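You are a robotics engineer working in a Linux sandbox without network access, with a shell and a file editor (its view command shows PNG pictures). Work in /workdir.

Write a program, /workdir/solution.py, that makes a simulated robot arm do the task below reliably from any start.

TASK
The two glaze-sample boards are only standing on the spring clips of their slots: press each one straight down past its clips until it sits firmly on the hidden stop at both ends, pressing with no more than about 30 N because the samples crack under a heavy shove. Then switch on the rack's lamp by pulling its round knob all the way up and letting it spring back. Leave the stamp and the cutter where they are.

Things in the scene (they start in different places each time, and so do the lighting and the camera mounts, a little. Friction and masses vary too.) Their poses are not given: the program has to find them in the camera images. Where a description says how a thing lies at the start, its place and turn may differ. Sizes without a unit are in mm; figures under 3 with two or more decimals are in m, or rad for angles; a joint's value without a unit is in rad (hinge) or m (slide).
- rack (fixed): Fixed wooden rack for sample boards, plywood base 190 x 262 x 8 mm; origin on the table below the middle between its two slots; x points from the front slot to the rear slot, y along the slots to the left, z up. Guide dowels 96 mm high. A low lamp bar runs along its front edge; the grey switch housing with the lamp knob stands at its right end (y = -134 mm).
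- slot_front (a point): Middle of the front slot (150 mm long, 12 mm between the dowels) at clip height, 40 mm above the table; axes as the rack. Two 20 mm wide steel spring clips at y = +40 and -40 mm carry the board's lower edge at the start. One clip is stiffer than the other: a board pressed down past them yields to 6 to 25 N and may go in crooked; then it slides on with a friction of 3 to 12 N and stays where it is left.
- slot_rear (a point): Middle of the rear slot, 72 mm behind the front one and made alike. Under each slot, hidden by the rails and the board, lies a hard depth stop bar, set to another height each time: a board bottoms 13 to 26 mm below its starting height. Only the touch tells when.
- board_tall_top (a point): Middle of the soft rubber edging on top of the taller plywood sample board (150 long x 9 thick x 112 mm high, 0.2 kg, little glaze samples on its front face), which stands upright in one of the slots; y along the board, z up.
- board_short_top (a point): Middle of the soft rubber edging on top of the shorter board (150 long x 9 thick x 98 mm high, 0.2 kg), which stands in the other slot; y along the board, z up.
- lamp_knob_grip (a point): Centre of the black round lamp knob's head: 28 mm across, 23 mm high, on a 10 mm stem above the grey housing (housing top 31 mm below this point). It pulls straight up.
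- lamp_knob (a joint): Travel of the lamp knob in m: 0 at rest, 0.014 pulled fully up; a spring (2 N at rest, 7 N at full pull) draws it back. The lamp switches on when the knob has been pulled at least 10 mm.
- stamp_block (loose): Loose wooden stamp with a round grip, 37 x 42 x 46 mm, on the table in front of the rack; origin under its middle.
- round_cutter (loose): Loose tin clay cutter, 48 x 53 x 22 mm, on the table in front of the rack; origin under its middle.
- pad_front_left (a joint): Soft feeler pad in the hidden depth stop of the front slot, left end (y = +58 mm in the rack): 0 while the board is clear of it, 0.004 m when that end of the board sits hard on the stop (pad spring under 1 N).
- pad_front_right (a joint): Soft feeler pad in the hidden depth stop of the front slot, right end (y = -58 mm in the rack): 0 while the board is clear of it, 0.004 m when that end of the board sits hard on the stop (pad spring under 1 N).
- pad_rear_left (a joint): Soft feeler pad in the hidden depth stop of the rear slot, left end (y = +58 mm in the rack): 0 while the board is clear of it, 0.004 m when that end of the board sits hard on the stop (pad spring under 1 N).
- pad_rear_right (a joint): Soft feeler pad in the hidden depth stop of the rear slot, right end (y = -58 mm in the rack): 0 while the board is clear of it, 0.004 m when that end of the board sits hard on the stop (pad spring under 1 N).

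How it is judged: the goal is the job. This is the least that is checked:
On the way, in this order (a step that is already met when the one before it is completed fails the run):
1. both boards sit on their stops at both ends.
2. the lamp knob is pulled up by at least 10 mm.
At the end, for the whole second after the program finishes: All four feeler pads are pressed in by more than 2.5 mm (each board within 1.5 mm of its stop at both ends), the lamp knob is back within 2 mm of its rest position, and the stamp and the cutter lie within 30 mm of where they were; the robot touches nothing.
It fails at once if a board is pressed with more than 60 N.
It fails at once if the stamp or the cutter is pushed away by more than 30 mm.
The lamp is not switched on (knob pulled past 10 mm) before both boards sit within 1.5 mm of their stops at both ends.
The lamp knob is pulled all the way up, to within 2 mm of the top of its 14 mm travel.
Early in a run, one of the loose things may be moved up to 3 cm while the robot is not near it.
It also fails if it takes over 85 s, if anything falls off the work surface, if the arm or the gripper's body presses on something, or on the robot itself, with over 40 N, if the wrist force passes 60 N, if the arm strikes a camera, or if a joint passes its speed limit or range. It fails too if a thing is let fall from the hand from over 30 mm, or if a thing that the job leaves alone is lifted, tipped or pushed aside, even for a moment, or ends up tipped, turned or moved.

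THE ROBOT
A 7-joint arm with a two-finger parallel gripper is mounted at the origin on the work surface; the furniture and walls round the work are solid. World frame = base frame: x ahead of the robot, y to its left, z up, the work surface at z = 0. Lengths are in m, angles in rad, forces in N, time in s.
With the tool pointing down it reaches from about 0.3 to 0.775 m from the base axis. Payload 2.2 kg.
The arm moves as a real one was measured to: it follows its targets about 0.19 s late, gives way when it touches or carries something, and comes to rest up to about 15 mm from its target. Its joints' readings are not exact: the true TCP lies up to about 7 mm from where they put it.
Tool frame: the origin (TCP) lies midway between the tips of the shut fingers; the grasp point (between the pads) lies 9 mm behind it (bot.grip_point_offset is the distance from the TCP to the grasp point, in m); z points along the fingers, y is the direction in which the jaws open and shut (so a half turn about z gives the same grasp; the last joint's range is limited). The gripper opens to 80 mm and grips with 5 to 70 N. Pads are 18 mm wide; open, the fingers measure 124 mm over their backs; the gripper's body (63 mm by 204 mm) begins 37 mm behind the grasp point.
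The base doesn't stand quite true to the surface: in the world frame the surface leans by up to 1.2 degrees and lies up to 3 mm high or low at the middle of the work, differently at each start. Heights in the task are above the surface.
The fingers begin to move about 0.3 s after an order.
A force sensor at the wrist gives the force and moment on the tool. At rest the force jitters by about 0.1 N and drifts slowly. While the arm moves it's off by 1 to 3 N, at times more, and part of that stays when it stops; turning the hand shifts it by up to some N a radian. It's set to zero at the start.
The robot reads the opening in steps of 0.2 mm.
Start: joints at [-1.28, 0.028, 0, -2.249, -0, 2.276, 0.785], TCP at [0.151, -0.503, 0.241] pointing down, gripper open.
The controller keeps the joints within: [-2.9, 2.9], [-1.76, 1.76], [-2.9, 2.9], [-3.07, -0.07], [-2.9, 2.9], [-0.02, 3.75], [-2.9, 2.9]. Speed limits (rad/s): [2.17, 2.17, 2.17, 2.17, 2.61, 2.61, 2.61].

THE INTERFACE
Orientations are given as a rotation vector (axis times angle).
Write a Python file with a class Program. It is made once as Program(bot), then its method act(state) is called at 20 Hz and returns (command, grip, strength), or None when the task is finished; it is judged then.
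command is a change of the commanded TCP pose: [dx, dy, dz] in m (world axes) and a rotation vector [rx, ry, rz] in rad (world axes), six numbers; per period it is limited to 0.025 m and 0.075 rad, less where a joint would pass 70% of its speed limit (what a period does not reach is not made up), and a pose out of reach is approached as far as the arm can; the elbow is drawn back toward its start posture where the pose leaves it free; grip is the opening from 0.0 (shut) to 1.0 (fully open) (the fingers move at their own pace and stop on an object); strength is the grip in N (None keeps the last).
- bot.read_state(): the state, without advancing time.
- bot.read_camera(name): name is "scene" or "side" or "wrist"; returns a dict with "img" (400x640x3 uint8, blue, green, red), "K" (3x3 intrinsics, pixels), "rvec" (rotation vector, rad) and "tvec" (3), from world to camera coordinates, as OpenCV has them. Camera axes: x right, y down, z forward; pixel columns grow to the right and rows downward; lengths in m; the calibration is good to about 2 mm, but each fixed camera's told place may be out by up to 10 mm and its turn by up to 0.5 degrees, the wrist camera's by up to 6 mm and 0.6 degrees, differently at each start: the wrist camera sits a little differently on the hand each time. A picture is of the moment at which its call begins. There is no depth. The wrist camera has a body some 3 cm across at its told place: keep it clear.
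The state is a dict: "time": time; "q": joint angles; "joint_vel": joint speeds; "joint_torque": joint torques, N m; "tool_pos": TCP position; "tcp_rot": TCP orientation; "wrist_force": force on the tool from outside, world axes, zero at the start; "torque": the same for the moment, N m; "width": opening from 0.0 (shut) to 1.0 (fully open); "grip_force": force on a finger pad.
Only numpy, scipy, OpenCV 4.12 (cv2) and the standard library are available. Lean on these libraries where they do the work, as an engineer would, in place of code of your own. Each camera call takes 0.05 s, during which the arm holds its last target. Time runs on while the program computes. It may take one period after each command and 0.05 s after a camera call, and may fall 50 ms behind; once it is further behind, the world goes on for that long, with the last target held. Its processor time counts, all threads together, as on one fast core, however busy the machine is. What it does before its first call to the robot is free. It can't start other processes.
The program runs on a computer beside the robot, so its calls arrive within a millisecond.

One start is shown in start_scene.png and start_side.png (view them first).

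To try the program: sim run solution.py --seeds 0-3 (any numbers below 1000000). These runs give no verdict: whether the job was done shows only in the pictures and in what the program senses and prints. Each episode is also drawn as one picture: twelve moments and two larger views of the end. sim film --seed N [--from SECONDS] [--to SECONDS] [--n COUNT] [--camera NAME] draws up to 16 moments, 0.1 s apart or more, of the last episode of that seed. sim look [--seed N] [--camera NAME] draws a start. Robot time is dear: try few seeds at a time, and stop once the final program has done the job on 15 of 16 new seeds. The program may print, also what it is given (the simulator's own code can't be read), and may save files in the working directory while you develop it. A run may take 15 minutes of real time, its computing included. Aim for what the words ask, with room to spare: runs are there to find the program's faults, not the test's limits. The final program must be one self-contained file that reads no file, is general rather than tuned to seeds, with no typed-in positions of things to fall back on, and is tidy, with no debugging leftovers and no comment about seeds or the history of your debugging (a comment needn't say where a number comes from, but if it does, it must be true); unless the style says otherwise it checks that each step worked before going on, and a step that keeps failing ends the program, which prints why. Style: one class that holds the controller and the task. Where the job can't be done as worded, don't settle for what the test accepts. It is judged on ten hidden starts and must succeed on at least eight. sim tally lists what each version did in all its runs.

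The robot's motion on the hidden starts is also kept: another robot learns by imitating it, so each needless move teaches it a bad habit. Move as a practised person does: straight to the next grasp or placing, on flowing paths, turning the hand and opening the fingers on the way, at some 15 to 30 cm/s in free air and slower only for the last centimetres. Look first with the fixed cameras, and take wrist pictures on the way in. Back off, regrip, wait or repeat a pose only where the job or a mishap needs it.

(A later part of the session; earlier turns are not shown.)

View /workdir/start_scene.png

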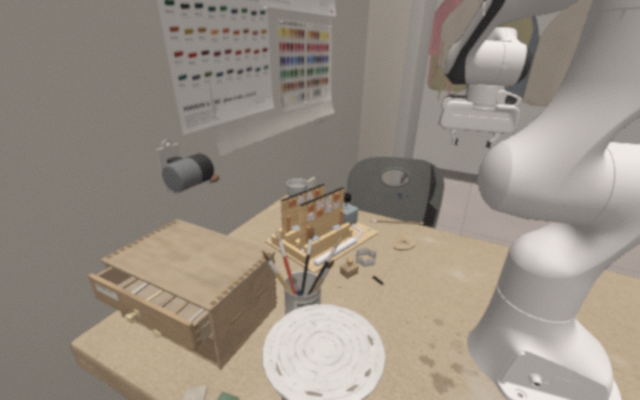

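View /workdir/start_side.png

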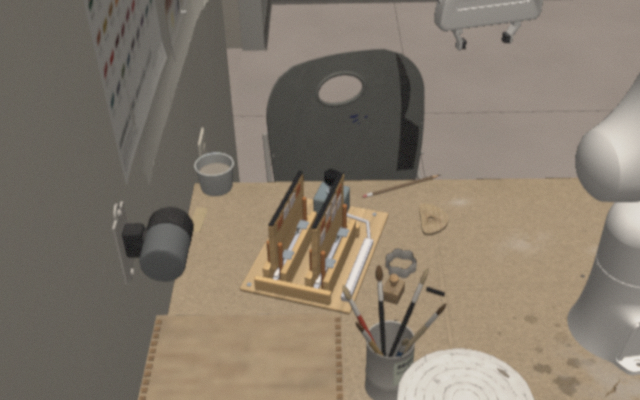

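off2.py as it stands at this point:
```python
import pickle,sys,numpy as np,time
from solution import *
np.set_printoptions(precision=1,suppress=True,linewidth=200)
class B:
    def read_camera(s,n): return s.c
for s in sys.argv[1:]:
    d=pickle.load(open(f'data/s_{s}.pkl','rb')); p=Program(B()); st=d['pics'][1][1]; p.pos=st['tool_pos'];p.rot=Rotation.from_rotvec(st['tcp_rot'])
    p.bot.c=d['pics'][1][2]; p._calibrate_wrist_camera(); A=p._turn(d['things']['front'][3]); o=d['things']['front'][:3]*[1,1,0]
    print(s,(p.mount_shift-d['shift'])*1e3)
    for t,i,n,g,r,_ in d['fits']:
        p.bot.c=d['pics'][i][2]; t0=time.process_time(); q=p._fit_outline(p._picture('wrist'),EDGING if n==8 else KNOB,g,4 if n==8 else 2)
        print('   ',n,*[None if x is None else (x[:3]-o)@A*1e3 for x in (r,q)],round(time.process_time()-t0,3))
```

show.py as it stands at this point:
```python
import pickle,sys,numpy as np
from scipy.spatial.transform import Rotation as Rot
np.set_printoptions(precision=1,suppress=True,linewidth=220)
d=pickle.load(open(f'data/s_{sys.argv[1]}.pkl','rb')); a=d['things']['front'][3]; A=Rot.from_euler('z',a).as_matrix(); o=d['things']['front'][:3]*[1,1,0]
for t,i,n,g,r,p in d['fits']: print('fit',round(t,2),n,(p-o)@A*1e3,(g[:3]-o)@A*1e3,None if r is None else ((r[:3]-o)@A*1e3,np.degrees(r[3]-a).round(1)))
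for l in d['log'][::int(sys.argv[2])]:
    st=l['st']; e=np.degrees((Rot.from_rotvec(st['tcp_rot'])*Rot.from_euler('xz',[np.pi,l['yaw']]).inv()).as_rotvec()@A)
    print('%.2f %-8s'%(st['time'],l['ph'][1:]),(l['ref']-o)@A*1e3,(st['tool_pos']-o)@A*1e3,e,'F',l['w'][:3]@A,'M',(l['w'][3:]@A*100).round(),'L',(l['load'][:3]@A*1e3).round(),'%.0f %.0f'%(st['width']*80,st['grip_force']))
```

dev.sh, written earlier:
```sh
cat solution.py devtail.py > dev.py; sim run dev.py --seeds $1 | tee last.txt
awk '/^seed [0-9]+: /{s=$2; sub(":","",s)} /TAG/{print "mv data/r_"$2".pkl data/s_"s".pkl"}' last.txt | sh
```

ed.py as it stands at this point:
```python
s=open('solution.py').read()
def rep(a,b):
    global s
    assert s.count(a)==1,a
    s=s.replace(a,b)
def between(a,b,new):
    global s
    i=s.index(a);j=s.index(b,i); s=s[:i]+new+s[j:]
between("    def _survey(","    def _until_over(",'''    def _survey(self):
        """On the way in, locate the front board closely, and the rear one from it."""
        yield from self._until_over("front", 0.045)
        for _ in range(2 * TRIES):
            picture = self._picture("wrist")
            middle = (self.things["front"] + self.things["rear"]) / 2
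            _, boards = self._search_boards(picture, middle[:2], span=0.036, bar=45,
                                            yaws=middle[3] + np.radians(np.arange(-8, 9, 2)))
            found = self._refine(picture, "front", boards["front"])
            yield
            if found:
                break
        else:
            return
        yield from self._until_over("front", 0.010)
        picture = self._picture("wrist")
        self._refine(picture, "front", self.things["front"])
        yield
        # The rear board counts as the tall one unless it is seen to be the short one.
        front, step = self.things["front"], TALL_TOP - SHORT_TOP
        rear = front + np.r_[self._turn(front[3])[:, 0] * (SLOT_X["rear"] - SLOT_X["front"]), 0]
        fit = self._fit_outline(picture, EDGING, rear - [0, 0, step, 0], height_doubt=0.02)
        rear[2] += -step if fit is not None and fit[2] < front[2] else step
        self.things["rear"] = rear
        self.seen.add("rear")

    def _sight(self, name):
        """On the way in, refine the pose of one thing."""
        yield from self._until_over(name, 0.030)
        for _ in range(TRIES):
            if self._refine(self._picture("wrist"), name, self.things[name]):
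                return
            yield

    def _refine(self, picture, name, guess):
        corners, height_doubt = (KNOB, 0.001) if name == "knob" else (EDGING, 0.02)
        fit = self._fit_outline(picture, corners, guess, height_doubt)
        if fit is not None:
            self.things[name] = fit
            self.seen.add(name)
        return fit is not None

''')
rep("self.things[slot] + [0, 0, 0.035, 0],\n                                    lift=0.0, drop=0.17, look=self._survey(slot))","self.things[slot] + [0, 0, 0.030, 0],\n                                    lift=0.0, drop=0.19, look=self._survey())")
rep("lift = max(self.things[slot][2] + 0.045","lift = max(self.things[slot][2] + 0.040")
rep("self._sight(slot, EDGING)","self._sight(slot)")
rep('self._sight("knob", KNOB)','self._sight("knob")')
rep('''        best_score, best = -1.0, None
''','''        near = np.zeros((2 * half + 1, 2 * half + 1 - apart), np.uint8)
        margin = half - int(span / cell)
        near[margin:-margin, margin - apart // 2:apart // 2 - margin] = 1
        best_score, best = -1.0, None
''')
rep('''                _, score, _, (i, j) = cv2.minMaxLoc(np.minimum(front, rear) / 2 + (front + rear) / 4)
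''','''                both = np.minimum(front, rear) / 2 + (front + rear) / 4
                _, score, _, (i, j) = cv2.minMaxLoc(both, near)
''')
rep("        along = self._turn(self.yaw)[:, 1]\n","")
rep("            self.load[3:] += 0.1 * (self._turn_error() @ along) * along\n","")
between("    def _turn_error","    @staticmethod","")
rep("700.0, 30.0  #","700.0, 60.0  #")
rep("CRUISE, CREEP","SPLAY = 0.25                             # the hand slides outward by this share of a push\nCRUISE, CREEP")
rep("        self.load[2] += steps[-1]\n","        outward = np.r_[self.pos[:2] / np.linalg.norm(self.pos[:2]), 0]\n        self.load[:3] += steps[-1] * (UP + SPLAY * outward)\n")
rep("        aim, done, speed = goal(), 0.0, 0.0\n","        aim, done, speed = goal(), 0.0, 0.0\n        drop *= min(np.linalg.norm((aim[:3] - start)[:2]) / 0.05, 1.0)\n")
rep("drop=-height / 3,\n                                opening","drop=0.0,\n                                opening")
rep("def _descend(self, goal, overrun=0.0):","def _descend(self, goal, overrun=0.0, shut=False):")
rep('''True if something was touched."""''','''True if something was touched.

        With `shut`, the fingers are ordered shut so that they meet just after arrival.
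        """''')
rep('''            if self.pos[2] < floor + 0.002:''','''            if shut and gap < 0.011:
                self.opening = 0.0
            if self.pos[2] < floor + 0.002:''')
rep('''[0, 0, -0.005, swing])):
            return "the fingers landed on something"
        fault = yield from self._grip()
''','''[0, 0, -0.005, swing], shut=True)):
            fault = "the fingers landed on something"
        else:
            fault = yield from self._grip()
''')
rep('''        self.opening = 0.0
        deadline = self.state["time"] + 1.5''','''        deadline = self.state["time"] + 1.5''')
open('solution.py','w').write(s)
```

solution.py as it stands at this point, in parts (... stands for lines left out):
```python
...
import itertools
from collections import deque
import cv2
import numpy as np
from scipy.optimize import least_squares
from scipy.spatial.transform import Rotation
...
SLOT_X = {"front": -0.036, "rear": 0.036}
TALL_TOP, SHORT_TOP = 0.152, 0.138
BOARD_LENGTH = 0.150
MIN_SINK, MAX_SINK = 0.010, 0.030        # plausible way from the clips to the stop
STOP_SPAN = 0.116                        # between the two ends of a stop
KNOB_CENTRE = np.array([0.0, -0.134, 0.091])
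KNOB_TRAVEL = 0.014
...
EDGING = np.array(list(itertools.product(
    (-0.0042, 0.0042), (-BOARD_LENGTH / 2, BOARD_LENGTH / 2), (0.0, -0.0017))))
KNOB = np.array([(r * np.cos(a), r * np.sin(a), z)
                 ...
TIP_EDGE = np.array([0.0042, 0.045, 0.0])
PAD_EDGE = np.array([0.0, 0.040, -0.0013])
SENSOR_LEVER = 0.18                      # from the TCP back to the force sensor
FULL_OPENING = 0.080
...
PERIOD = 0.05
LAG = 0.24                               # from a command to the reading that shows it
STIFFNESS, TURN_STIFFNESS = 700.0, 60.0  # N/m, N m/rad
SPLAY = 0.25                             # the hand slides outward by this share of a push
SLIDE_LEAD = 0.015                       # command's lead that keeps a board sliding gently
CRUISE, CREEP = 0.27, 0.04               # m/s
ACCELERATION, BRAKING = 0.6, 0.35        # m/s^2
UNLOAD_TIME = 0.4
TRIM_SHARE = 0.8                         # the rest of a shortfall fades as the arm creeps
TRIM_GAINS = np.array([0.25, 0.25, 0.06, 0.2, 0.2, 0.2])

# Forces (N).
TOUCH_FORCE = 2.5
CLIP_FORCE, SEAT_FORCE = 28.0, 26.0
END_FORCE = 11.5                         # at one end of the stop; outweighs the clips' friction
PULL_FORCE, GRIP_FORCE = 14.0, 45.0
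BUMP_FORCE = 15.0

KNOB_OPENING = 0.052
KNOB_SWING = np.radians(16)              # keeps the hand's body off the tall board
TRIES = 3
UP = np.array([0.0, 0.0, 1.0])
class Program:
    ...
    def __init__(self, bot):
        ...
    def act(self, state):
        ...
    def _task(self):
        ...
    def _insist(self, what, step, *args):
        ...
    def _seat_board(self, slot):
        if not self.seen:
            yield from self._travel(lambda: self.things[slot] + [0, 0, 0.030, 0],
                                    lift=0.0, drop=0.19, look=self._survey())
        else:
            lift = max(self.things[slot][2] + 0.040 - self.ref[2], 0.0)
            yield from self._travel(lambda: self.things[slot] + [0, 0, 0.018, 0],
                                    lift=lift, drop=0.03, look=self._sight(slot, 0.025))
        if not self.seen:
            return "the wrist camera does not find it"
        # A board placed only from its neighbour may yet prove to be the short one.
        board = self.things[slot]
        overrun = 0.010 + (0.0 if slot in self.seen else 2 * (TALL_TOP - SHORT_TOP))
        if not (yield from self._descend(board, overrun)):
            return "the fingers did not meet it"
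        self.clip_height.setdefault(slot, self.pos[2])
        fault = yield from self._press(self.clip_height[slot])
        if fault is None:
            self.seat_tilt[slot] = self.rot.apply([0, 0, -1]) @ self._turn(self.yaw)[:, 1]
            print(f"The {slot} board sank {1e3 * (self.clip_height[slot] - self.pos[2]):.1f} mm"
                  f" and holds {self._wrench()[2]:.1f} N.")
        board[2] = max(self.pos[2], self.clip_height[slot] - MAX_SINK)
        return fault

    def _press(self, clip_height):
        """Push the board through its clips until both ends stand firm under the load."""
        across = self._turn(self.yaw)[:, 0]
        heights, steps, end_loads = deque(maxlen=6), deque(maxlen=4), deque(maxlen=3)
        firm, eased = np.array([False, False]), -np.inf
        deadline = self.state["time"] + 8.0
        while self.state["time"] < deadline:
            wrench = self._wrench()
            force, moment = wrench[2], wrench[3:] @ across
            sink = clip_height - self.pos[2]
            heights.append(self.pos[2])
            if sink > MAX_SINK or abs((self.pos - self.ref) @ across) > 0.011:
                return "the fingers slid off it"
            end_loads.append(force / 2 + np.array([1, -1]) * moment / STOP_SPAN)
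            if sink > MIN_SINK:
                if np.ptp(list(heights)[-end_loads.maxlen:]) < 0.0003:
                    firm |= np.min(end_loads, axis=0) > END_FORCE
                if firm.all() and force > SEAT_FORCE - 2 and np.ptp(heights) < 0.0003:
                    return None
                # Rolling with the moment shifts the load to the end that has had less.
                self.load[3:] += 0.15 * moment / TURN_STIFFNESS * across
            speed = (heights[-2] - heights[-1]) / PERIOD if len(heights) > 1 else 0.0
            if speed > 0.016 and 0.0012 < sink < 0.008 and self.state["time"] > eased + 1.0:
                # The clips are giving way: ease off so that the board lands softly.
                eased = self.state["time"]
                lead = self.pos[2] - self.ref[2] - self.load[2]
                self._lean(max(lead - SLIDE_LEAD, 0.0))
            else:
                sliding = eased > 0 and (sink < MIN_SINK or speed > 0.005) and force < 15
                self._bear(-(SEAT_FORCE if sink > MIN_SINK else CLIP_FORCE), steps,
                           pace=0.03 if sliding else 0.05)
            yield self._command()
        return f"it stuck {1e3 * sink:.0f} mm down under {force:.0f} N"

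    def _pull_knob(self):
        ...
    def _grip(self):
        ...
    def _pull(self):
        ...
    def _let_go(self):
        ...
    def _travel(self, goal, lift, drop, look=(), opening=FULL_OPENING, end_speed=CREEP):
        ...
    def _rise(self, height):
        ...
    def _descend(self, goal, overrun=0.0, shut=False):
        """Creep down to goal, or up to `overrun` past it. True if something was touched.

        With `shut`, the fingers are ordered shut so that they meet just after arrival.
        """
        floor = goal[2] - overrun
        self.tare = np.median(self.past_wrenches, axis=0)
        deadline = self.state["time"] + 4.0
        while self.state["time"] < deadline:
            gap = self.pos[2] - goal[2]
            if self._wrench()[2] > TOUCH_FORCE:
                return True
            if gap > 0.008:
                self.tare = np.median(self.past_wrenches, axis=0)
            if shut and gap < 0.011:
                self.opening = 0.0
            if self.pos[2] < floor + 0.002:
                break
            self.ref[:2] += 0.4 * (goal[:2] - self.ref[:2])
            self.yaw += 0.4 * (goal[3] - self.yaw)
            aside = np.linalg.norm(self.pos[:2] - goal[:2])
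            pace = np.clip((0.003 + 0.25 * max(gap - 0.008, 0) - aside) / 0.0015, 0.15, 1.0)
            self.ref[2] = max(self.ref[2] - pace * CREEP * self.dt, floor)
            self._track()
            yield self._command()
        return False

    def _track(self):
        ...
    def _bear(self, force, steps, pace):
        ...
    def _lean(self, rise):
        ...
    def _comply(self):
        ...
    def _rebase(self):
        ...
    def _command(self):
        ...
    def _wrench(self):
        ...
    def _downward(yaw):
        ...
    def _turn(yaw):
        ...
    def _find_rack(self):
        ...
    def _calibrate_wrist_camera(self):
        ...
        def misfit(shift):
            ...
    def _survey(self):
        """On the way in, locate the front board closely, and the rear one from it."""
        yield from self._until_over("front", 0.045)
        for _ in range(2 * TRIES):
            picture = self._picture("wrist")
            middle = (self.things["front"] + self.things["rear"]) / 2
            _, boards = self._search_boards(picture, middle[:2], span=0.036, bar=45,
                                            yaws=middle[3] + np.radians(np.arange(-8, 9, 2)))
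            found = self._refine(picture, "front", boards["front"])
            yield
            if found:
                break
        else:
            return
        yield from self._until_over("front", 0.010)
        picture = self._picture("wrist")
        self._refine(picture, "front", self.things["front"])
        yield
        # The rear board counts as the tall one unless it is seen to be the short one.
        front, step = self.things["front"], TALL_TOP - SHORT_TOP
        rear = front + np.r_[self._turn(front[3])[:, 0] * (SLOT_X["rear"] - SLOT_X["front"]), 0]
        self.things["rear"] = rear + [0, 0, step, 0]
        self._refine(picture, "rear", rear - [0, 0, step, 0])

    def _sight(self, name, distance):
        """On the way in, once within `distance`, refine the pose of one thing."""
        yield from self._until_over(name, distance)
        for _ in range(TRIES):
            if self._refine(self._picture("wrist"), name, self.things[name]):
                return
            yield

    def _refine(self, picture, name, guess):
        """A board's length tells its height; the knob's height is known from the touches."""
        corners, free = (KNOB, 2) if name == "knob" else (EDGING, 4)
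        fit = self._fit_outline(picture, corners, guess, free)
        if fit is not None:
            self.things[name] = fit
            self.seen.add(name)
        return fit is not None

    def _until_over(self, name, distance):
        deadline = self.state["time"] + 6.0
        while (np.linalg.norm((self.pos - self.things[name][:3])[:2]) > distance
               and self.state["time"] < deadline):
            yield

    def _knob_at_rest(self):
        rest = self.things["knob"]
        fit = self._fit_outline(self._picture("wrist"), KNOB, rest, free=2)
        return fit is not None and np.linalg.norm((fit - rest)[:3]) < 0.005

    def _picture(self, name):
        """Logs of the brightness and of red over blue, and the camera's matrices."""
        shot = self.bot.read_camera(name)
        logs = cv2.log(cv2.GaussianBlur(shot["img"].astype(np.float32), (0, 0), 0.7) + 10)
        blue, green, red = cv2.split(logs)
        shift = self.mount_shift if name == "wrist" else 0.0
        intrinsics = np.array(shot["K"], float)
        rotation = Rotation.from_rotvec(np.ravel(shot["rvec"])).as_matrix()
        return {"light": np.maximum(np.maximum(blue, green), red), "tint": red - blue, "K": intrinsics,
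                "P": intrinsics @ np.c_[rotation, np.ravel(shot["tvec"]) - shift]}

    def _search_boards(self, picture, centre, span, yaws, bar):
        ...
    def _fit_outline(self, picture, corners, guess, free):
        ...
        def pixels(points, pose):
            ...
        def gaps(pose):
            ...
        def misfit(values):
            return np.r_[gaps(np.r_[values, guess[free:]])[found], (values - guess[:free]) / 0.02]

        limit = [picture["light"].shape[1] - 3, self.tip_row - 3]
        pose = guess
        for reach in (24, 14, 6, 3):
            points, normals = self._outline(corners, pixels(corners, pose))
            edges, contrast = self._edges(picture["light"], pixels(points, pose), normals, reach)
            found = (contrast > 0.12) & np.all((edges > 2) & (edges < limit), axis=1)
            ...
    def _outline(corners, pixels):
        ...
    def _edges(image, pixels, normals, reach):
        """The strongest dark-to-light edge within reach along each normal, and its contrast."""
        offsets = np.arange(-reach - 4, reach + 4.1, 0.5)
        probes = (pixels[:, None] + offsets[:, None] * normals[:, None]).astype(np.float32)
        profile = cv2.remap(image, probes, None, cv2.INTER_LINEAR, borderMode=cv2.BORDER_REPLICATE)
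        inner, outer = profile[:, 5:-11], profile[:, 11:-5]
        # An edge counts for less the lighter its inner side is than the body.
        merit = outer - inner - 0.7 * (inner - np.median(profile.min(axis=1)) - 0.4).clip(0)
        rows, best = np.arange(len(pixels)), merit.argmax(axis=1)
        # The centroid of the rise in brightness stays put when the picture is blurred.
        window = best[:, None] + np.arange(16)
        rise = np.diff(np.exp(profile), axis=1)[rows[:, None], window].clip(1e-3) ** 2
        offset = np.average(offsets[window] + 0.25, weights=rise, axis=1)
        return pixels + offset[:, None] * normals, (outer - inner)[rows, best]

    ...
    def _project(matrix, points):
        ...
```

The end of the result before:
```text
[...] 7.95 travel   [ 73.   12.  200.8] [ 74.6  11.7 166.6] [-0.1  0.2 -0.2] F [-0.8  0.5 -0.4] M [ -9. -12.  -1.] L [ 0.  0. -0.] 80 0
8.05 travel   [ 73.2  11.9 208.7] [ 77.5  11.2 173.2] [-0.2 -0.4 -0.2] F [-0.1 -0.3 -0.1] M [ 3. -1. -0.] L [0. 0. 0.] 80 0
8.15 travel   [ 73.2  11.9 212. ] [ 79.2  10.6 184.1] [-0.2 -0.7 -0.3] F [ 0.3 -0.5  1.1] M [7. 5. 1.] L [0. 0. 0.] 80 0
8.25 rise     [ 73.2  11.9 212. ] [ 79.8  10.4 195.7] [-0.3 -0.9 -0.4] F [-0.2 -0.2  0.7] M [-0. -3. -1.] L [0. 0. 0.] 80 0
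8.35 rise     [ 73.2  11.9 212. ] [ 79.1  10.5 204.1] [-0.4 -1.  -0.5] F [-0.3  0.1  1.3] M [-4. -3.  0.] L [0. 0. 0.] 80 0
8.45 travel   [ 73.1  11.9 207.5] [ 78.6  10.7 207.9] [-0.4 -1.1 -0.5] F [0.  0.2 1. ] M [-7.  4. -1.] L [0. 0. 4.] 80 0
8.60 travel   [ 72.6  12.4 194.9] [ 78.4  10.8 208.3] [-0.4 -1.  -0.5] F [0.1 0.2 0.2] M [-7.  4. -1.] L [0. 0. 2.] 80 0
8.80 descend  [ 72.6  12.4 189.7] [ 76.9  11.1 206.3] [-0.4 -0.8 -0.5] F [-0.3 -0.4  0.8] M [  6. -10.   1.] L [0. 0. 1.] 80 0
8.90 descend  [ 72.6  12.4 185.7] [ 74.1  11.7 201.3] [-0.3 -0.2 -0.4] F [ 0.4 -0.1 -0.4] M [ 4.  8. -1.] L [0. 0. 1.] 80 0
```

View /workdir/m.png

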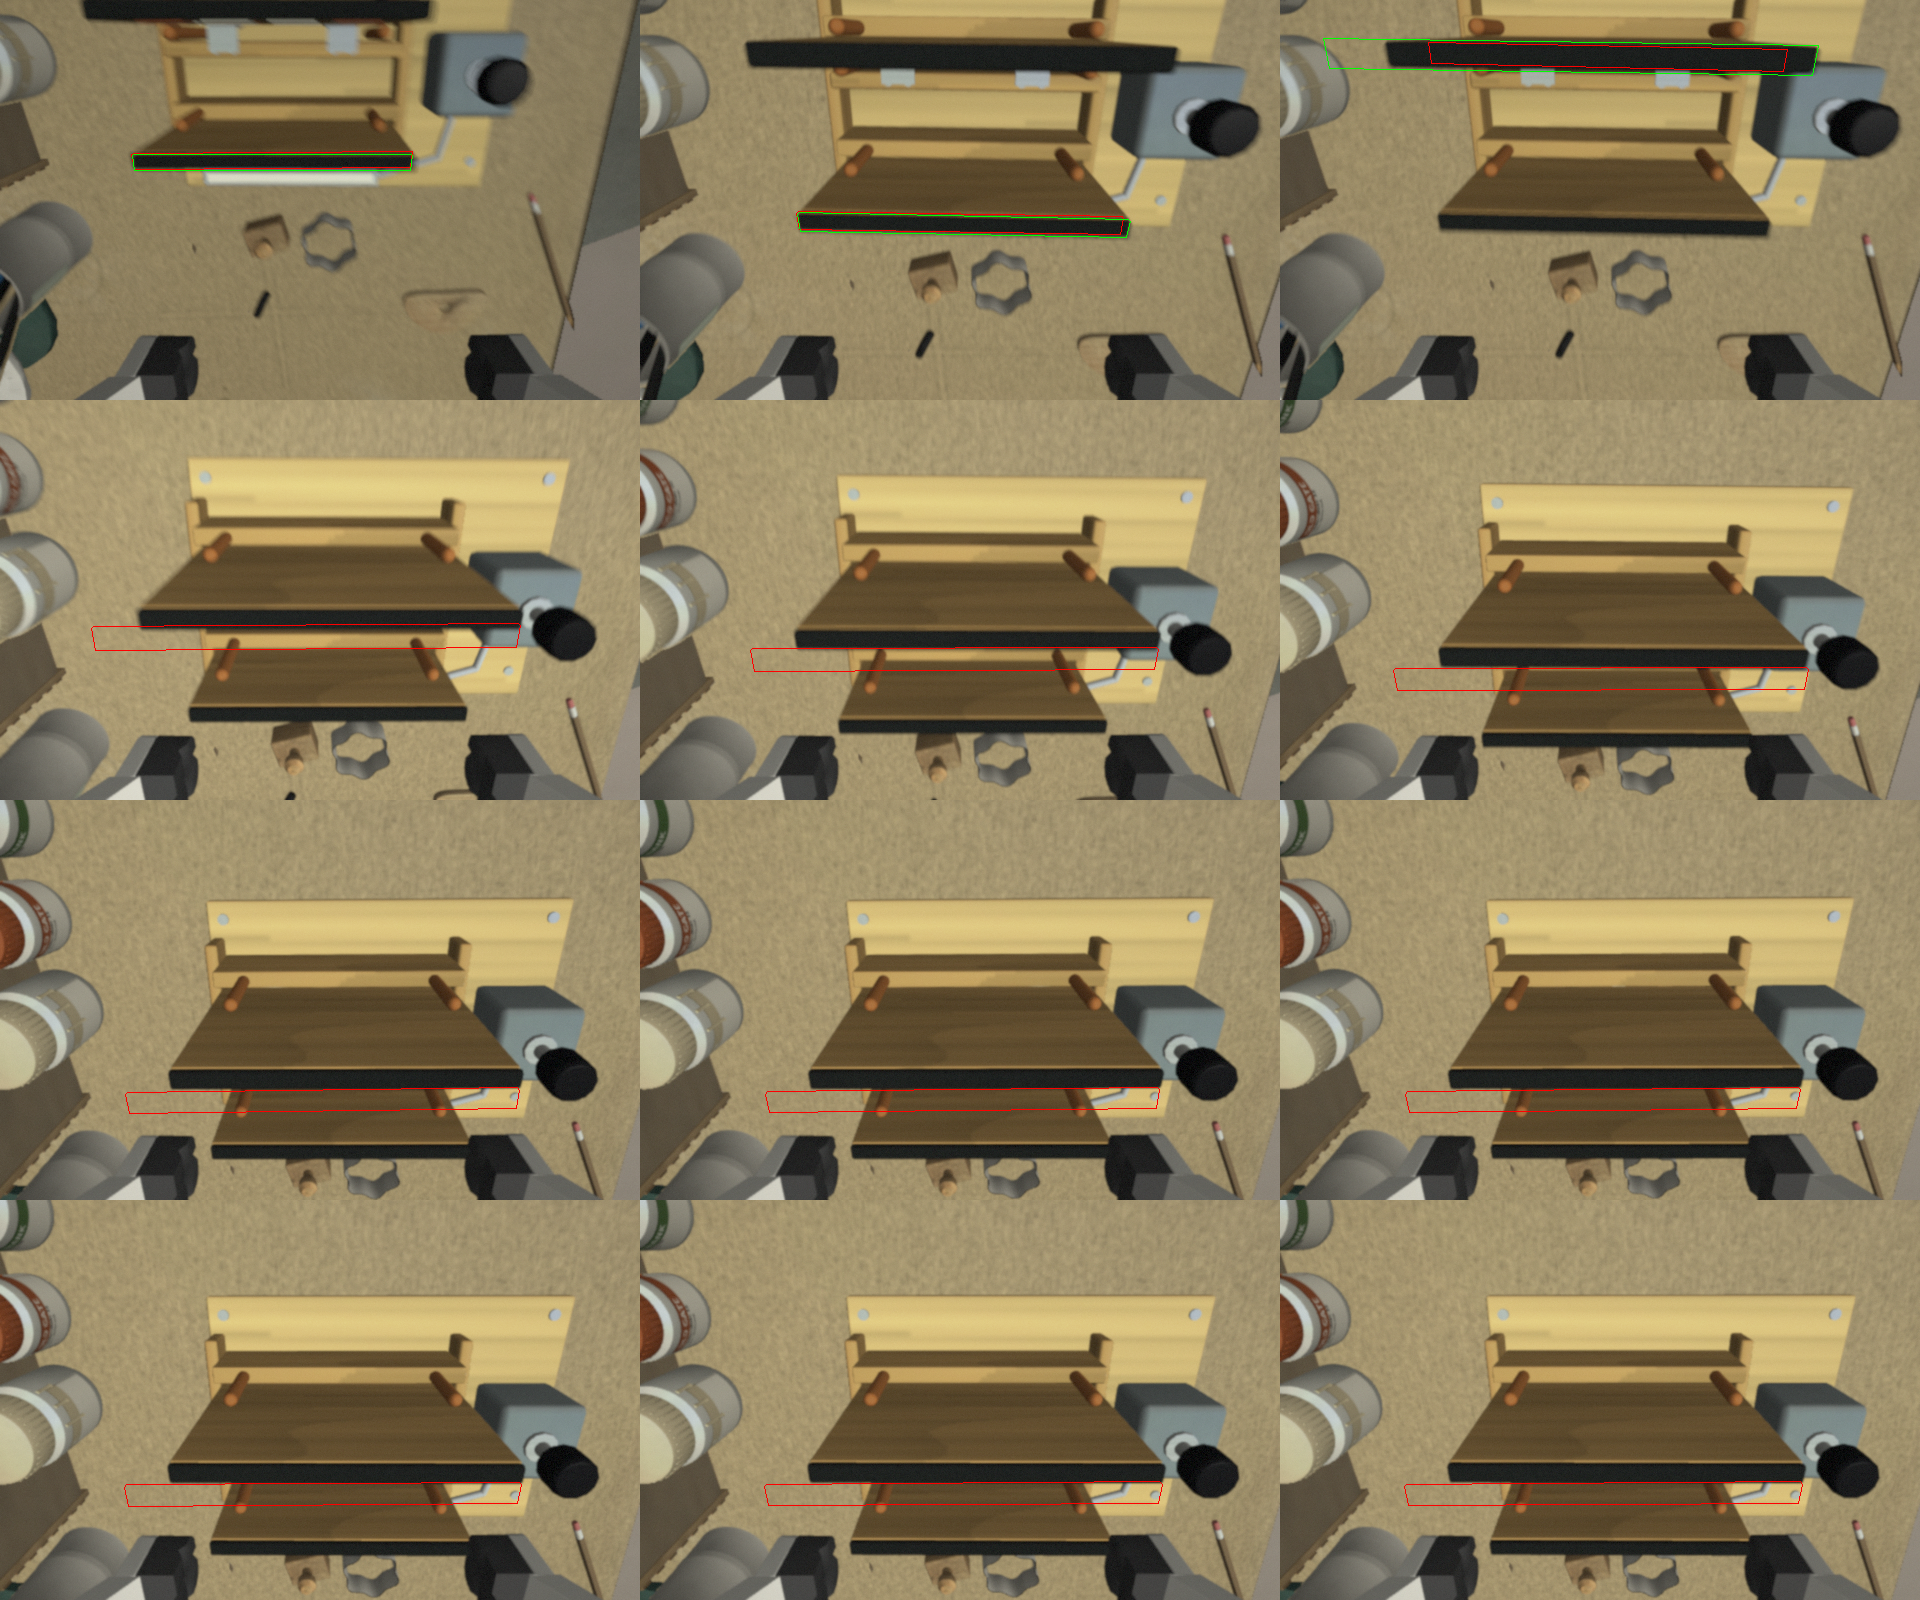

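```bash
cd /workdir; cat > ed4.py <<'E'
exec(open('ed.py').read().split('between("    def _survey(')[0])
rep('''"""The strongest dark-to-light edge within reach along each normal, and its contrast."""''','''"""The best edge within reach along each normal, and whether it bounds a black body."""''')
rep('''        return pixels + offset[:, None] * normals, (outer - inner)[rows, best]
''','''        inside = profile[rows, best]
        clear = ((outer - inner)[rows, best] > 0.12) & (inside < np.median(inside) + 0.7)
        return pixels + offset[:, None] * normals, clear
''')
rep("edges, contrast =","edges, clear ="); rep("(contrast > 0.12) &","clear &")
rep('''def _refine(self, picture, name, guess):
        """A board's length tells its height; the knob's height is known from the touches."""
''','''def _refine(self, picture, name, guess, tolerance=0.011):
        """Adopt the fitted pose of a thing, if there is one within `tolerance` of the guess."""
        # A board's length tells its height; the knob's height is known from the touches.
''')
rep('''        if fit is not None:
            self.things[name] = fit
            self.seen.add(name)
        return fit is not None
''','''        if fit is None or np.abs(fit - guess)[:3].max() > tolerance:
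            return False
        self.things[name] = fit
        self.seen.add(name)
        return True
''')
rep('"front", boards["front"])','"front", boards["front"], tolerance=0.026)')
rep('self._refine(picture, "front", self.things["front"])','self._refine(picture, "front", self.things["front"], tolerance=0.016)')
rep('''rear - [0, 0, step, 0])
''','''rear - [0, 0, step, 0], tolerance=0.008)
''')
rep('''            return "the fingers did not meet it"''','''            self.seen.discard(slot)
            return "the fingers did not meet it"''')
rep("aside = np.linalg.norm(self.pos[:2] - goal[:2])","aside = abs((self.pos - goal[:3]) @ self._turn(self.yaw)[:, 0])")
between("    def _knob_at_rest","    def _picture",'''    def _knob_at_rest(self):
        return self._refine(self._picture("wrist"), "knob", self.things["knob"], tolerance=0.005)

''')
open('solution.py','w').write(s)
E
python3 ed4.py; python3 off2.py 30 31 32 33 16 | head -60; python3 show.py 32 1 | grep press | tail -66
```

```text
30 [0. 0. 0.]
    8 [ -0.2   1.7 137.8] [ -0.3   1.7 137.8] 0.016
    8 [  0.    0.  140.8] [  0.    0.  140.8] 0.013
    8 [ 72.6  12.4 175.7] None 0.015
    8 None None 0.015
    8 None None 0.018
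    8 None None 0.017
    8 None None 0.019
    8 None None 0.021
    8 None None 0.024
    8 None None 0.026
    8 None None 0.028
    8 None None 0.032
31 [0. 0. 0.]
    8 None None 0.027
    8 [ -0.2  -1.5 160.3] [ -0.2  -1.5 160.3] 0.021
    8 [  0.    0.  161.4] [  0.    0.  161.4] 0.018
    8 [ 72.4   1.  149.5] [ 72.4   1.  149.5] 0.018
    8 [ 72.2   1.1 149.9] [ 72.2   1.1 149.9] 0.016
    80 [  37.7 -131.8  100.5] [  37.7 -131.8  100.5] 0.018
    80 [  37.5 -132.1  100.5] [  37.5 -132.1  100.5] 0.016
32 [0. 0. 0.]
    8 [ -0.1   2.  153. ] [ -0.1   1.9 153. ] 0.013
    8 [  0.    0.  157.4] [  0.    0.  157.4] 0.018
    8 [ 73.4  -4.4 145. ] [ 73.4  -4.4 145. ] 0.022
    8 None None 0.019
    8 [ 72.7  -4.2 146.5] [ 72.7  -4.2 146.4] 0.02
    80 [  37.6 -138.4   99.9] [  37.6 -138.4   99.9] 0.022
    80 [  37.7 -137.2   99.9] [  37.7 -137.2   99.9] 0.021
33 [0. 0. 0.]
    8 [  0.6  -0.3 154.9] [  0.6  -0.3 154.9] 0.021
    8 [  0.    0.  156.9] [  0.    0.  156.9] 0.021
    8 [ 72.1  -1.4 142.7] [ 72.1  -1.4 142.7] 0.021
    8 [ 72.2  -0.7 142.4] [ 72.2  -0.7 142.4] 0.021
    80 [  36.5 -133.6   97.2] [  36.5 -133.6   97.2] 0.016
    80 [  36.6 -133.3   97.2] [  36.6 -133.3   97.2] 0.016
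16 [0. 0. 0.]
    8 [ -0.7  -0.7 144.8] [ -0.5  -0.7 145.6] 0.022
    8 [  0.    0.  145.9] [  0.2  -0.  146.5] 0.021
    8 None [ 72.5  -1.9 160.8] 0.029
    8 [ 72.4  -1.4 160.8] [ 72.5  -1.4 161.1] 0.023
    80 [  38.1 -134.1  103.2] [  36.5 -135.   100.1] 0.022
    80 [  37.7 -134.6  103. ] [  37.8 -134.5  103.2] 0.022
7.50 press    [ 72.7  -4.2 138.6] [ 71.6  -4.2 146.5] [-0.1  0.5 -0.5] F [-0.1  0.2  3.1] M [ -4. -10.   2.] L [-1.  0. -2.] 80 1
7.55 press    [ 72.7  -4.2 138.6] [ 72.2  -4.3 146.5] [-0.1  0.4 -0.4] F [-0.6 -0.   4.2] M [-14.  -6.  -1.] L [-1.  0. -5.] 80 2
7.60 press    [ 72.7  -4.2 138.6] [ 72.8  -4.2 146.4] [-0.1  0.2 -0.4] F [-0.1  0.1  4.2] M [-20.   1.  -0.] L [-2.  0. -8.] 80 2
7.65 press    [ 72.7  -4.2 138.6] [ 73.3  -4.2 146.3] [-0.1  0.1 -0.4] F [-1.6 -0.   6.4] M [-28.   1.  -6.] L [ -3.   0. -10.] 80 3
7.70 press    [ 72.7  -4.2 138.6] [ 73.4  -4.3 146.2] [-0.1  0.1 -0.4] F [-2.1  0.1  7.8] M [-28.   5.  -9.] L [ -4.   0. -12.] 80 4
7.75 press    [ 72.7  -4.2 138.6] [ 73.6  -4.3 146.2] [-0.1  0.  -0.4] F [-2.3  0.2  9. ] M [-39.   8.  -9.] L [ -5.   0. -15.] 80 4
7.80 press    [ 72.7  -4.2 138.6] [ 73.8  -4.4 146.1] [-0.2 -0.  -0.4] F [-2.7  0.5 11.1] M [-27.  15. -11.] L [ -7.   0. -17.] 80 5
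7.85 press    [ 72.7  -4.2 138.6] [ 73.9  -4.4 146. ] [-0.2 -0.1 -0.4] F [-3.8  0.6 13.7] M [-29.  13. -14.] L [ -8.   1. -20.] 80 7
7.90 press    [ 72.7  -4.2 138.6] [ 74.1  -4.4 145.9] [-0.2 -0.2 -0.4] F [-3.8  0.6 15.3] M [-22.  14. -17.] L [-10.   1. -22.] 80 7
7.95 press    [ 72.7  -4.2 138.6] [ 74.5  -4.3 145.8] [-0.2 -0.4 -0.4] F [-3.5  0.6 17.3] M [-19.  23. -17.] L [-11.   1. -24.] 80 8
8.00 press    [ 72.7  -4.2 138.6] [ 74.8  -4.3 145.7] [-0.2 -0.5 -0.4] F [-4.9  0.6 20.8] M [-12.  25. -19.] L [-12.   1. -24.] 80 10
8.05 press    [ 72.7  -4.2 138.6] [ 74.8  -4.3 145.6] [-0.2 -0.7 -0.3] F [-4.9  0.5 21.3] M [ -5.  22. -20.] L [-14.   1. -25.] 80 10
8.10 press    [ 72.7  -4.2 138.6] [ 74.7  -4.3 145.6] [-0.2 -0.8 -0.3] F [-4.4  0.3 22. ] M [  2.  19. -22.] L [-15.   1. -26.] 80 11
8.15 press    [ 72.7  -4.2 138.6] [ 74.6  -4.2 145.6] [-0.3 -1.  -0.3] F [-3.9  0.3 21.7] M [  7.  15. -21.] L [-17.   1. -28.] 80 11
8.20 press    [ 72.7  -4.2 138.6] [ 74.4  -4.2 145.5] [-0.3 -1.2 -0.3] F [-3.5  0.4 22.4] M [ 14.  14. -18.] L [-18.   1. -29.] 80 11
8.25 press    [ 72.7  -4.2 138.6] [ 74.2  -4.2 145.5] [-0.3 -1.4 -0.3] F [-3.3  0.3 22.7] M [ 20.  13. -19.] L [-19.   1. -30.] 80 11
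8.30 press    [ 72.7  -4.2 138.6] [ 73.9  -4.2 145.5] [-0.3 -1.5 -0.3] F [-3.1  0.  23.3] M [ 30.  15. -20.] L [-20.   1. -31.] 80 12
8.35 press    [ 72.7  -4.2 138.6] [ 73.5  -4.2 145.4] [-0.3 -1.7 -0.3] F [-3.   0.1 23.4] M [ 41.  10. -19.] L [-21.   1. -31.] 80 11
8.40 press    [ 72.7  -4.2 138.6] [ 72.6  -4.1 144.7] [-0.3 -1.7 -0.3] F [ 0.8  0.1 13.8] M [ -5.  13. -29.] L [-21.   1. -34.] 80 6
8.45 press    [ 72.7  -4.2 138.6] [ 69.9  -4.  141.1] [-0.3 -1.5 -0.3] F [-0.5  1.2  6.6] M [-21. -12. -15.] L [-16.   1. -13.] 80 2
8.50 press    [ 72.7  -4.2 138.6] [ 68.1  -3.9 135.9] [-0.3 -1.6 -0.3] F [4.9 0.4 8.4] M [-15. -41.   1.] L [-15.   1. -14.] 80 4
8.55 press    [ 72.7  -4.2 138.6] [ 68.5  -3.8 131.6] [-0.3 -1.8 -0.3] F [ 4.8 -0.6  5.2] M [  6. -46.   4.] L [-14.   1. -16.] 80 3
8.60 press    [ 72.7  -4.2 138.6] [ 68.2  -3.7 128.8] [-0.2 -1.7 -0.2] F [ 4.6 -0.3  4.5] M [ -4. -21.   4.] L [-13.   1. -17.] 80 3
8.65 press    [ 72.7  -4.2 138.6] [ 68.4  -3.7 128.1] [-0.2 -1.6 -0.2] F [ 2.5 -0.1  3.7] M [ 3. -8. -1.] L [-12.   1. -19.] 80 2
8.70 press    [ 72.7  -4.2 138.6] [ 68.4  -3.7 128.1] [-0.3 -1.6 -0.2] F [ 2.2 -0.2  3.3] M [  4. -10.  -0.] L [-12.   1. -21.] 80 1
8.75 press    [ 72.7  -4.2 138.6] [ 68.4  -3.7 128. ] [-0.3 -1.6 -0.2] F [2.2 0.  3.5] M [ 6. -8. -1.] L [-11.   1. -24.] 80 1
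8.80 press    [ 72.7  -4.2 138.6] [ 68.3  -3.7 127.9] [-0.3 -1.6 -0.2] F [ 2.4 -0.   4.1] M [ 4. -9. -3.] L [-11.   1. -26.] 80 2
8.85 press    [ 72.7  -4.2 138.6] [ 68.3  -3.7 127.7] [-0.3 -1.6 -0.2] F [ 2.2 -0.1  4.7] M [  8. -12.  -3.] L [-11.   1. -28.] 80 2
8.90 press    [ 72.7  -4.2 138.6] [ 68.3  -3.7 127.1] [-0.3 -1.5 -0.2] F [ 2.6 -0.   5. ] M [ 5. -9. -6.] L [-10.   1. -29.] 80 2
8.95 press    [ 72.7  -4.2 138.6] [ 68.4  -3.7 126.2] [-0.3 -1.4 -0.2] F [2.4 0.3 5. ] M [  2. -17.  -7.] L [ -9.   1. -31.] 80 2
9.00 press    [ 72.7  -4.2 138.6] [ 68.5  -3.6 125.1] [-0.3 -1.4 -0.2] F [-0.4  2.5 15.7] M [-26.  -6. -11.] L [-10.   1. -33.] 80 9
9.05 press    [ 72.7  -4.2 138.6] [ 69.2  -3.5 125.2] [-0.3 -1.4 -0.1] F [0.4 0.3 9. ] M [-36.  -5.   3.] L [-10.   1. -35.] 80 4
9.10 press    [ 72.7  -4.2 138.6] [ 69.6  -3.5 125.2] [-0.3 -1.4 -0.1] F [ 0.3  0.5 10. ] M [-37.  -2.   0.] L [-10.   1. -38.] 80 5
9.15 press    [ 72.7  -4.2 138.6] [ 69.8  -3.5 125.1] [-0.3 -1.4 -0.1] F [ 0.3  0.4 11.2] M [-37.   1.  -4.] L [-10.   1. -40.] 80 5
9.20 press    [ 72.7  -4.2 138.6] [ 70.   -3.4 125.1] [-0.4 -1.4 -0.1] F [ 0.   0.5 12.6] M [-32.  -3.  -7.] L [-11.   1. -43.] 80 6
9.25 press    [ 72.7  -4.2 138.6] [ 70.1  -3.4 125. ] [-0.4 -1.4 -0.1] F [-0.   0.4 14. ] M [-31.  -3.  -9.] L [-11.   1. -45.] 80 7
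9.30 press    [ 72.7  -4.2 138.6] [ 70.2  -3.4 125. ] [-0.4 -1.4 -0.1] F [-1.4  0.4 15.9] M [-20.   2. -14.] L [-11.   1. -46.] 80 8
9.35 press    [ 72.7  -4.2 138.6] [ 70.2  -3.4 124.9] [-0.4 -1.4 -0.1] F [-1.8  0.4 17.1] M [-13.   7. -16.] L [-12.   1. -48.] 80 8
9.40 press    [ 72.7  -4.2 138.6] [ 70.2  -3.4 124.9] [-0.4 -1.4 -0.1] F [-2.4  0.4 18.3] M [ -5.   8. -17.] L [-12.   1. -49.] 80 9
9.45 press    [ 72.7  -4.2 138.6] [ 70.3  -3.4 124.9] [-0.4 -1.4 -0. ] F [-2.9  0.5 19.2] M [  1.  10. -20.] L [-13.   1. -50.] 80 9
9.50 press    [ 72.7  -4.2 138.6] [ 70.3  -3.4 124.9] [-0.5 -1.4 -0. ] F [-3.1  0.4 19.5] M [ 10.  10. -22.] L [-14.   1. -51.] 80 10
9.55 press    [ 72.7  -4.2 138.6] [ 70.3  -3.4 124.9] [-0.5 -1.5 -0. ] F [-3.5  0.4 20.5] M [ 15.  14. -22.] L [-15.   1. -52.] 80 10
9.60 press    [ 72.7  -4.2 138.6] [ 70.3  -3.4 124.8] [-0.5 -1.5 -0. ] F [-3.6  0.5 21.2] M [ 20.  14. -24.] L [-15.   1. -53.] 80 10
9.65 press    [ 72.7  -4.2 138.6] [ 70.4  -3.4 124.8] [-0.5 -1.5 -0. ] F [-4.2  0.5 22.6] M [ 20.  12. -25.] L [-16.   1. -53.] 80 11
9.70 press    [ 72.7  -4.2 138.6] [ 70.5  -3.4 124.8] [-0.5 -1.6 -0. ] F [-4.5  0.5 24. ] M [ 23.  13. -25.] L [-17.   1. -53.] 80 12
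9.75 press    [ 72.7  -4.2 138.6] [ 70.6  -3.4 124.7] [-0.5 -1.6 -0. ] F [-4.8  0.5 25.1] M [ 24.  14. -23.] L [-17.   2. -53.] 80 12
9.80 press    [ 72.7  -4.2 138.6] [ 70.7  -3.4 124.7] [-0.5 -1.7 -0. ] F [-4.6  0.6 25.4] M [ 23.  17. -24.] L [-18.   2. -53.] 80 12
9.85 press    [ 72.7  -4.2 138.6] [ 70.8  -3.3 124.7] [-0.5 -1.7 -0. ] F [-4.7  0.5 26.1] M [ 25.  15. -25.] L [-19.   2. -53.] 80 13
9.90 press    [ 72.7  -4.2 138.6] [ 70.9  -3.3 124.7] [-0.5 -1.8 -0. ] F [-4.9  0.8 26.5] M [ 17.  18. -23.] L [-20.   2. -53.] 80 13
9.95 press    [ 72.7  -4.2 138.6] [ 70.9  -3.3 124.7] [-0.5 -1.8 -0. ] F [-4.4  0.7 26.1] M [ 24.  16. -24.] L [-21.   2. -53.] 80 13
10.00 press    [ 72.7  -4.2 138.6] [ 70.9  -3.3 124.7] [-0.5 -1.9 -0. ] F [-4.   0.7 26.1] M [ 22.  14. -24.] L [-21.   2. -53.] 80 13
10.05 press    [ 72.7  -4.2 138.6] [ 70.8  -3.3 124.7] [-0.5 -2.  -0. ] F [-3.4  0.6 26. ] M [ 22.  15. -26.] L [-22.   2. -53.] 80 13
10.10 press    [ 72.7  -4.2 138.6] [ 70.8  -3.3 124.7] [-0.5 -2.1 -0. ] F [-3.1  0.8 25.8] M [ 20.   9. -24.] L [-22.   2. -53.] 80 13
10.15 press    [ 72.7  -4.2 138.6] [ 70.8  -3.3 124.7] [-0.5 -2.2 -0. ] F [-2.8  0.7 25.6] M [ 22.  10. -23.] L [-23.   2. -53.] 80 13
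10.20 press    [ 72.7  -4.2 138.6] [ 70.8  -3.3 124.7] [-0.5 -2.2 -0. ] F [-2.4  0.7 25.6] M [ 21.  11. -24.] L [-23.   2. -53.] 80 13
10.25 press    [ 72.7  -4.2 138.6] [ 70.8  -3.3 124.6] [-0.5 -2.3 -0. ] F [-2.1  0.6 25.3] M [ 23.  10. -23.] L [-23.   2. -53.] 80 13
10.30 press    [ 72.7  -4.2 138.6] [ 70.7  -3.3 124.6] [-0.5 -2.4 -0. ] F [-2.1  0.6 25.6] M [ 22.   8. -23.] L [-24.   2. -53.] 80 13
10.35 press    [ 72.7  -4.2 138.6] [ 70.7  -3.3 124.6] [-0.5 -2.4 -0. ] F [-1.8  0.5 25.4] M [ 23.  10. -23.] L [-24.   2. -53.] 80 13
10.40 press    [ 72.7  -4.2 138.6] [ 70.7  -3.3 124.6] [-0.5 -2.5 -0. ] F [-1.7  0.6 25.3] M [ 17.   8. -20.] L [-24.   2. -54.] 80 13
10.45 press    [ 72.7  -4.2 138.6] [ 70.7  -3.3 124.6] [-0.5 -2.6 -0. ] F [-1.5  0.3 25.5] M [ 22.  10. -16.] L [-24.   2. -54.] 80 13
10.50 press    [ 72.7  -4.2 138.6] [ 70.7  -3.3 124.6] [-0.5 -2.6 -0. ] F [-1.4  0.3 25.5] M [ 20.   9. -15.] L [-24.   2. -54.] 80 13
10.55 press    [ 72.7  -4.2 138.6] [ 70.7  -3.2 124.6] [-0.5 -2.6 -0. ] F [-1.2  0.3 25.4] M [ 17.  11. -14.] L [-24.   2. -54.] 80 13
10.60 press    [ 72.7  -4.2 138.6] [ 70.7  -3.2 124.6] [-0.5 -2.7 -0.1] F [-1.2  0.3 25.4] M [ 15.  11. -10.] L [-25.   2. -54.] 80 13
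10.65 press    [ 72.7  -4.2 138.6] [ 70.7  -3.2 124.6] [-0.5 -2.7 -0.1] F [-1.2  0.2 25.4] M [16. 11. -9.] L [-25.   2. -54.] 80 13
10.70 press    [ 72.7  -4.2 138.6] [ 70.7  -3.2 124.6] [-0.5 -2.7 -0.1] F [-1.3  0.3 25.6] M [11.  8. -7.] L [-25.   2. -54.] 80 13
10.75 press    [ 72.7  -4.2 138.6] [ 70.7  -3.2 124.6] [-0.4 -2.7 -0.1] F [-1.2  0.4 25.6] M [ 6.  8. -8.] L [-25.   2. -54.] 80 13
```

```bash
cd /workdir; cat > ed5.py <<'E'
exec(open('ed.py').read().split('between("    def _survey(')[0])
rep('''                # Rolling with the moment shifts the load to the end that has had less.
                self.load[3:] += 0.15 * moment / TURN_STIFFNESS * across
''','''                # Roll the hand so that the load shifts to the end not yet found firm.
                wanted = 0.4 * (int(firm[1]) - int(firm[0]))
                self.load[3:] += 0.12 * (moment - wanted) / TURN_STIFFNESS * across
''')
rep("28.0, 26.0","29.0, 26.0")
open('solution.py','w').write(s)
E
python3 ed5.py; sh dev.sh 30 | grep -v -E "TAG|drawn"; sh dev.sh 40-46 | grep -v -E "TAG|drawn|sank|rose"; python3 summ.py 30 40 41 42 43 44 45 46
```

```text
seed 30: ran (16.15 s)
  peaks (forces smoothed over 0.04 s; joint_speed as a share of its limit): {'wrist_N': 24.96, 'joint_speed': 0.45}
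  printed:
    The front board sank 21.9 mm and holds 24.1 N.
    The rear board sank 22.9 mm and holds 24.5 N.
    The knob rose 14.6 mm and holds 12.9 N.
    Done: both boards are seated and the lamp knob was pulled and let go.
1 run
seed 40: ran (16.65 s)
  peaks (forces smoothed over 0.04 s; joint_speed as a share of its limit): {'wrist_N': 25.01, 'joint_speed': 0.44}
  printed:
    Done: both boards are seated and the lamp knob was pulled and let go.
seed 41: ran (16.85 s)
  peaks (forces smoothed over 0.04 s; joint_speed as a share of its limit): {'wrist_N': 24.95, 'joint_speed': 0.42}
  printed:
    Done: both boards are seated and the lamp knob was pulled and let go.
seed 42: ran (16.45 s)
  peaks (forces smoothed over 0.04 s; joint_speed as a share of its limit): {'wrist_N': 26.56, 'joint_speed': 0.27}
  printed:
    Done: both boards are seated and the lamp knob was pulled and let go.
seed 43: ran (15.7 s)
  peaks (forces smoothed over 0.04 s; joint_speed as a share of its limit): {'wrist_N': 24.96, 'joint_speed': 0.33}
  printed:
    Done: both boards are seated and the lamp knob was pulled and let go.
seed 44: ran (15.98 s, 0.08 s of it while the program computed)
  peaks (forces smoothed over 0.04 s; joint_speed as a share of its limit): {'wrist_N': 24.77, 'joint_speed': 0.44}
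  printed:
    Done: both boards are seated and the lamp knob was pulled and let go.
seed 45: ran (16.26 s, 0.06 s of it while the program computed)
  peaks (forces smoothed over 0.04 s; joint_speed as a share of its limit): {'wrist_N': 24.49, 'joint_speed': 0.24}
  printed:
    Done: both boards are seated and the lamp knob was pulled and let go.
seed 46: ran (16.05 s)
  peaks (forces smoothed over 0.04 s; joint_speed as a share of its limit): {'wrist_N': 24.56, 'joint_speed': 0.43}
  printed:
    Done: both boards are seated and the lamp knob was pulled and let go.
7 run
seed 30 rear [ 536.2 -129.9] yaw -3 fits ooxooo knob-rack [   0.9 -135.3]
   press 1.6s touch [-0.1 -0.1] dz 1.9 x range [-1.8  2.2] break 10 max 23.8 side 4.4 tilt [-1.2 -2.3]
   press 2.1s touch [-1.7 -0.6] dz -1.0 x range [-2.6  1.1] break 10 max 24.3 side 4.0 tilt [-1.1 -2.1]
   pull 1.2s [-0.6  1.3 -0.2] side 11.5 Fz [-16.5   9.6]
   free max 2.8
seed 40 rear [ 532.7 -182.9] yaw -33 fits ooxooo knob-rack [  -0.4 -135.2]
   press 1.8s touch [ 1.8 -0.2] dz 0.6 x range [-0.9  3.6] break 12 max 24.9 side 3.8 tilt [-1.1 -2.6]
   press 2.4s touch [-1.4 -2.1] dz -0.6 x range [-3.1  1.6] break 11 max 24.6 side 3.3 tilt [-1.3 -1.7]
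   pull 1.2s [-1.2  1.5 -0.7] side 12.1 Fz [-16.8   5.8]
   free max 2.8
seed 41 rear [ 624.  -106.9] yaw -6 fits ooxooo knob-rack [   2.7 -133.4]
   press 1.8s touch [ 0.4 -0.5] dz 0.4 x range [-0.5  2.6] break 7 max 24.0 side 2.7 tilt [-1.7 -2.8]
   press 2.3s touch [-0.4 -1.2] dz 0.3 x range [-1.9  1.7] break 9 max 24.7 side 3.1 tilt [-1.7 -2.4]
   pull 1.2s [-0.8  1.2 -0.6] side 10.0 Fz [-13.6   6.7]
   free max 3.0
seed 42 rear [ 538.4 -177.9] yaw 1 fits oooooo knob-rack [  -0.9 -134.2]
   press 1.9s touch [ 0.9 -0.8] dz -1.1 x range [-2.2  3.1] break 15 max 26.7 side 4.1 tilt [-0. -2.]
   press 2.3s touch [-2.1  0.5] dz -0.8 x range [-4.  2.] break 22 max 25.3 side 4.6 tilt [-0.1 -1.1]
   pull 1.2s [-0.3  0.8 -0.5] side 6.3 Fz [-15.4   4.5]
   free max 2.6
seed 43 rear [ 526.  -196.9] yaw 3 fits oooooo knob-rack [   1.7 -135.4]
   press 2.0s touch [ 1.3 -0.7] dz 1.5 x range [-0.9  3.5] break 9 max 24.7 side 3.8 tilt [-1.1 -2.2]
   press 1.8s touch [-1.9  0.1] dz 0.3 x range [-2.4  1.5] break 11 max 23.8 side 4.6 tilt [-1.4 -1.7]
   pull 1.2s [ 0.7  2.1 -0.7] side 10.4 Fz [-12.   6.]
   free max 2.9
seed 44 rear [553.2 -92.6] yaw 12 fits xooxooo knob-rack [   1.5 -137.6]
   press 1.7s touch [ 0.5 -0.7] dz 2.6 x range [-0.8  2.2] break 7 max 23.5 side 3.9 tilt [-1.8 -2.4]
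   press 1.9s touch [-1.8 -1.3] dz 0.3 x range [-2.   1.3] break 9 max 23.9 side 4.0 tilt [-1.8 -2.5]
   pull 1.2s [-0.7  1.5 -0.8] side 9.9 Fz [-15.7   8.4]
   free max 3.7
seed 45 rear [ 547.1 -100.1] yaw 4 fits oooooo knob-rack [   0.5 -135.9]
   press 2.0s touch [ 1.2 -0.5] dz -0.2 x range [-0.7  4.1] break 12 max 24.2 side 3.0 tilt [-0.5 -2.7]
   press 1.9s touch [-1.8  0. ] dz -0.2 x range [-3.4  1.2] break 14 max 23.8 side 4.9 tilt [-0.9 -2. ]
   pull 1.2s [-0.1  1.1 -0.3] side 6.2 Fz [-12.7   4.8]
   free max 2.6
seed 46 rear [ 577.4 -193.4] yaw -8 fits oooooo knob-rack [   1.  -132.1]
   press 1.8s touch [ 0.  -0.2] dz -0.1 x range [-1.   2.3] break 8 max 24.0 side 3.1 tilt [-1.6 -2.7]
   press 2.0s touch [-1.4 -0.3] dz -0.1 x range [-2.6  1.9] break 12 max 24.0 side 3.6 tilt [-1.4 -2.3]
   pull 1.2s [ 0.4  1.1 -0.6] side 9.2 Fz [-13.4   8.4]
   free max 2.9
```

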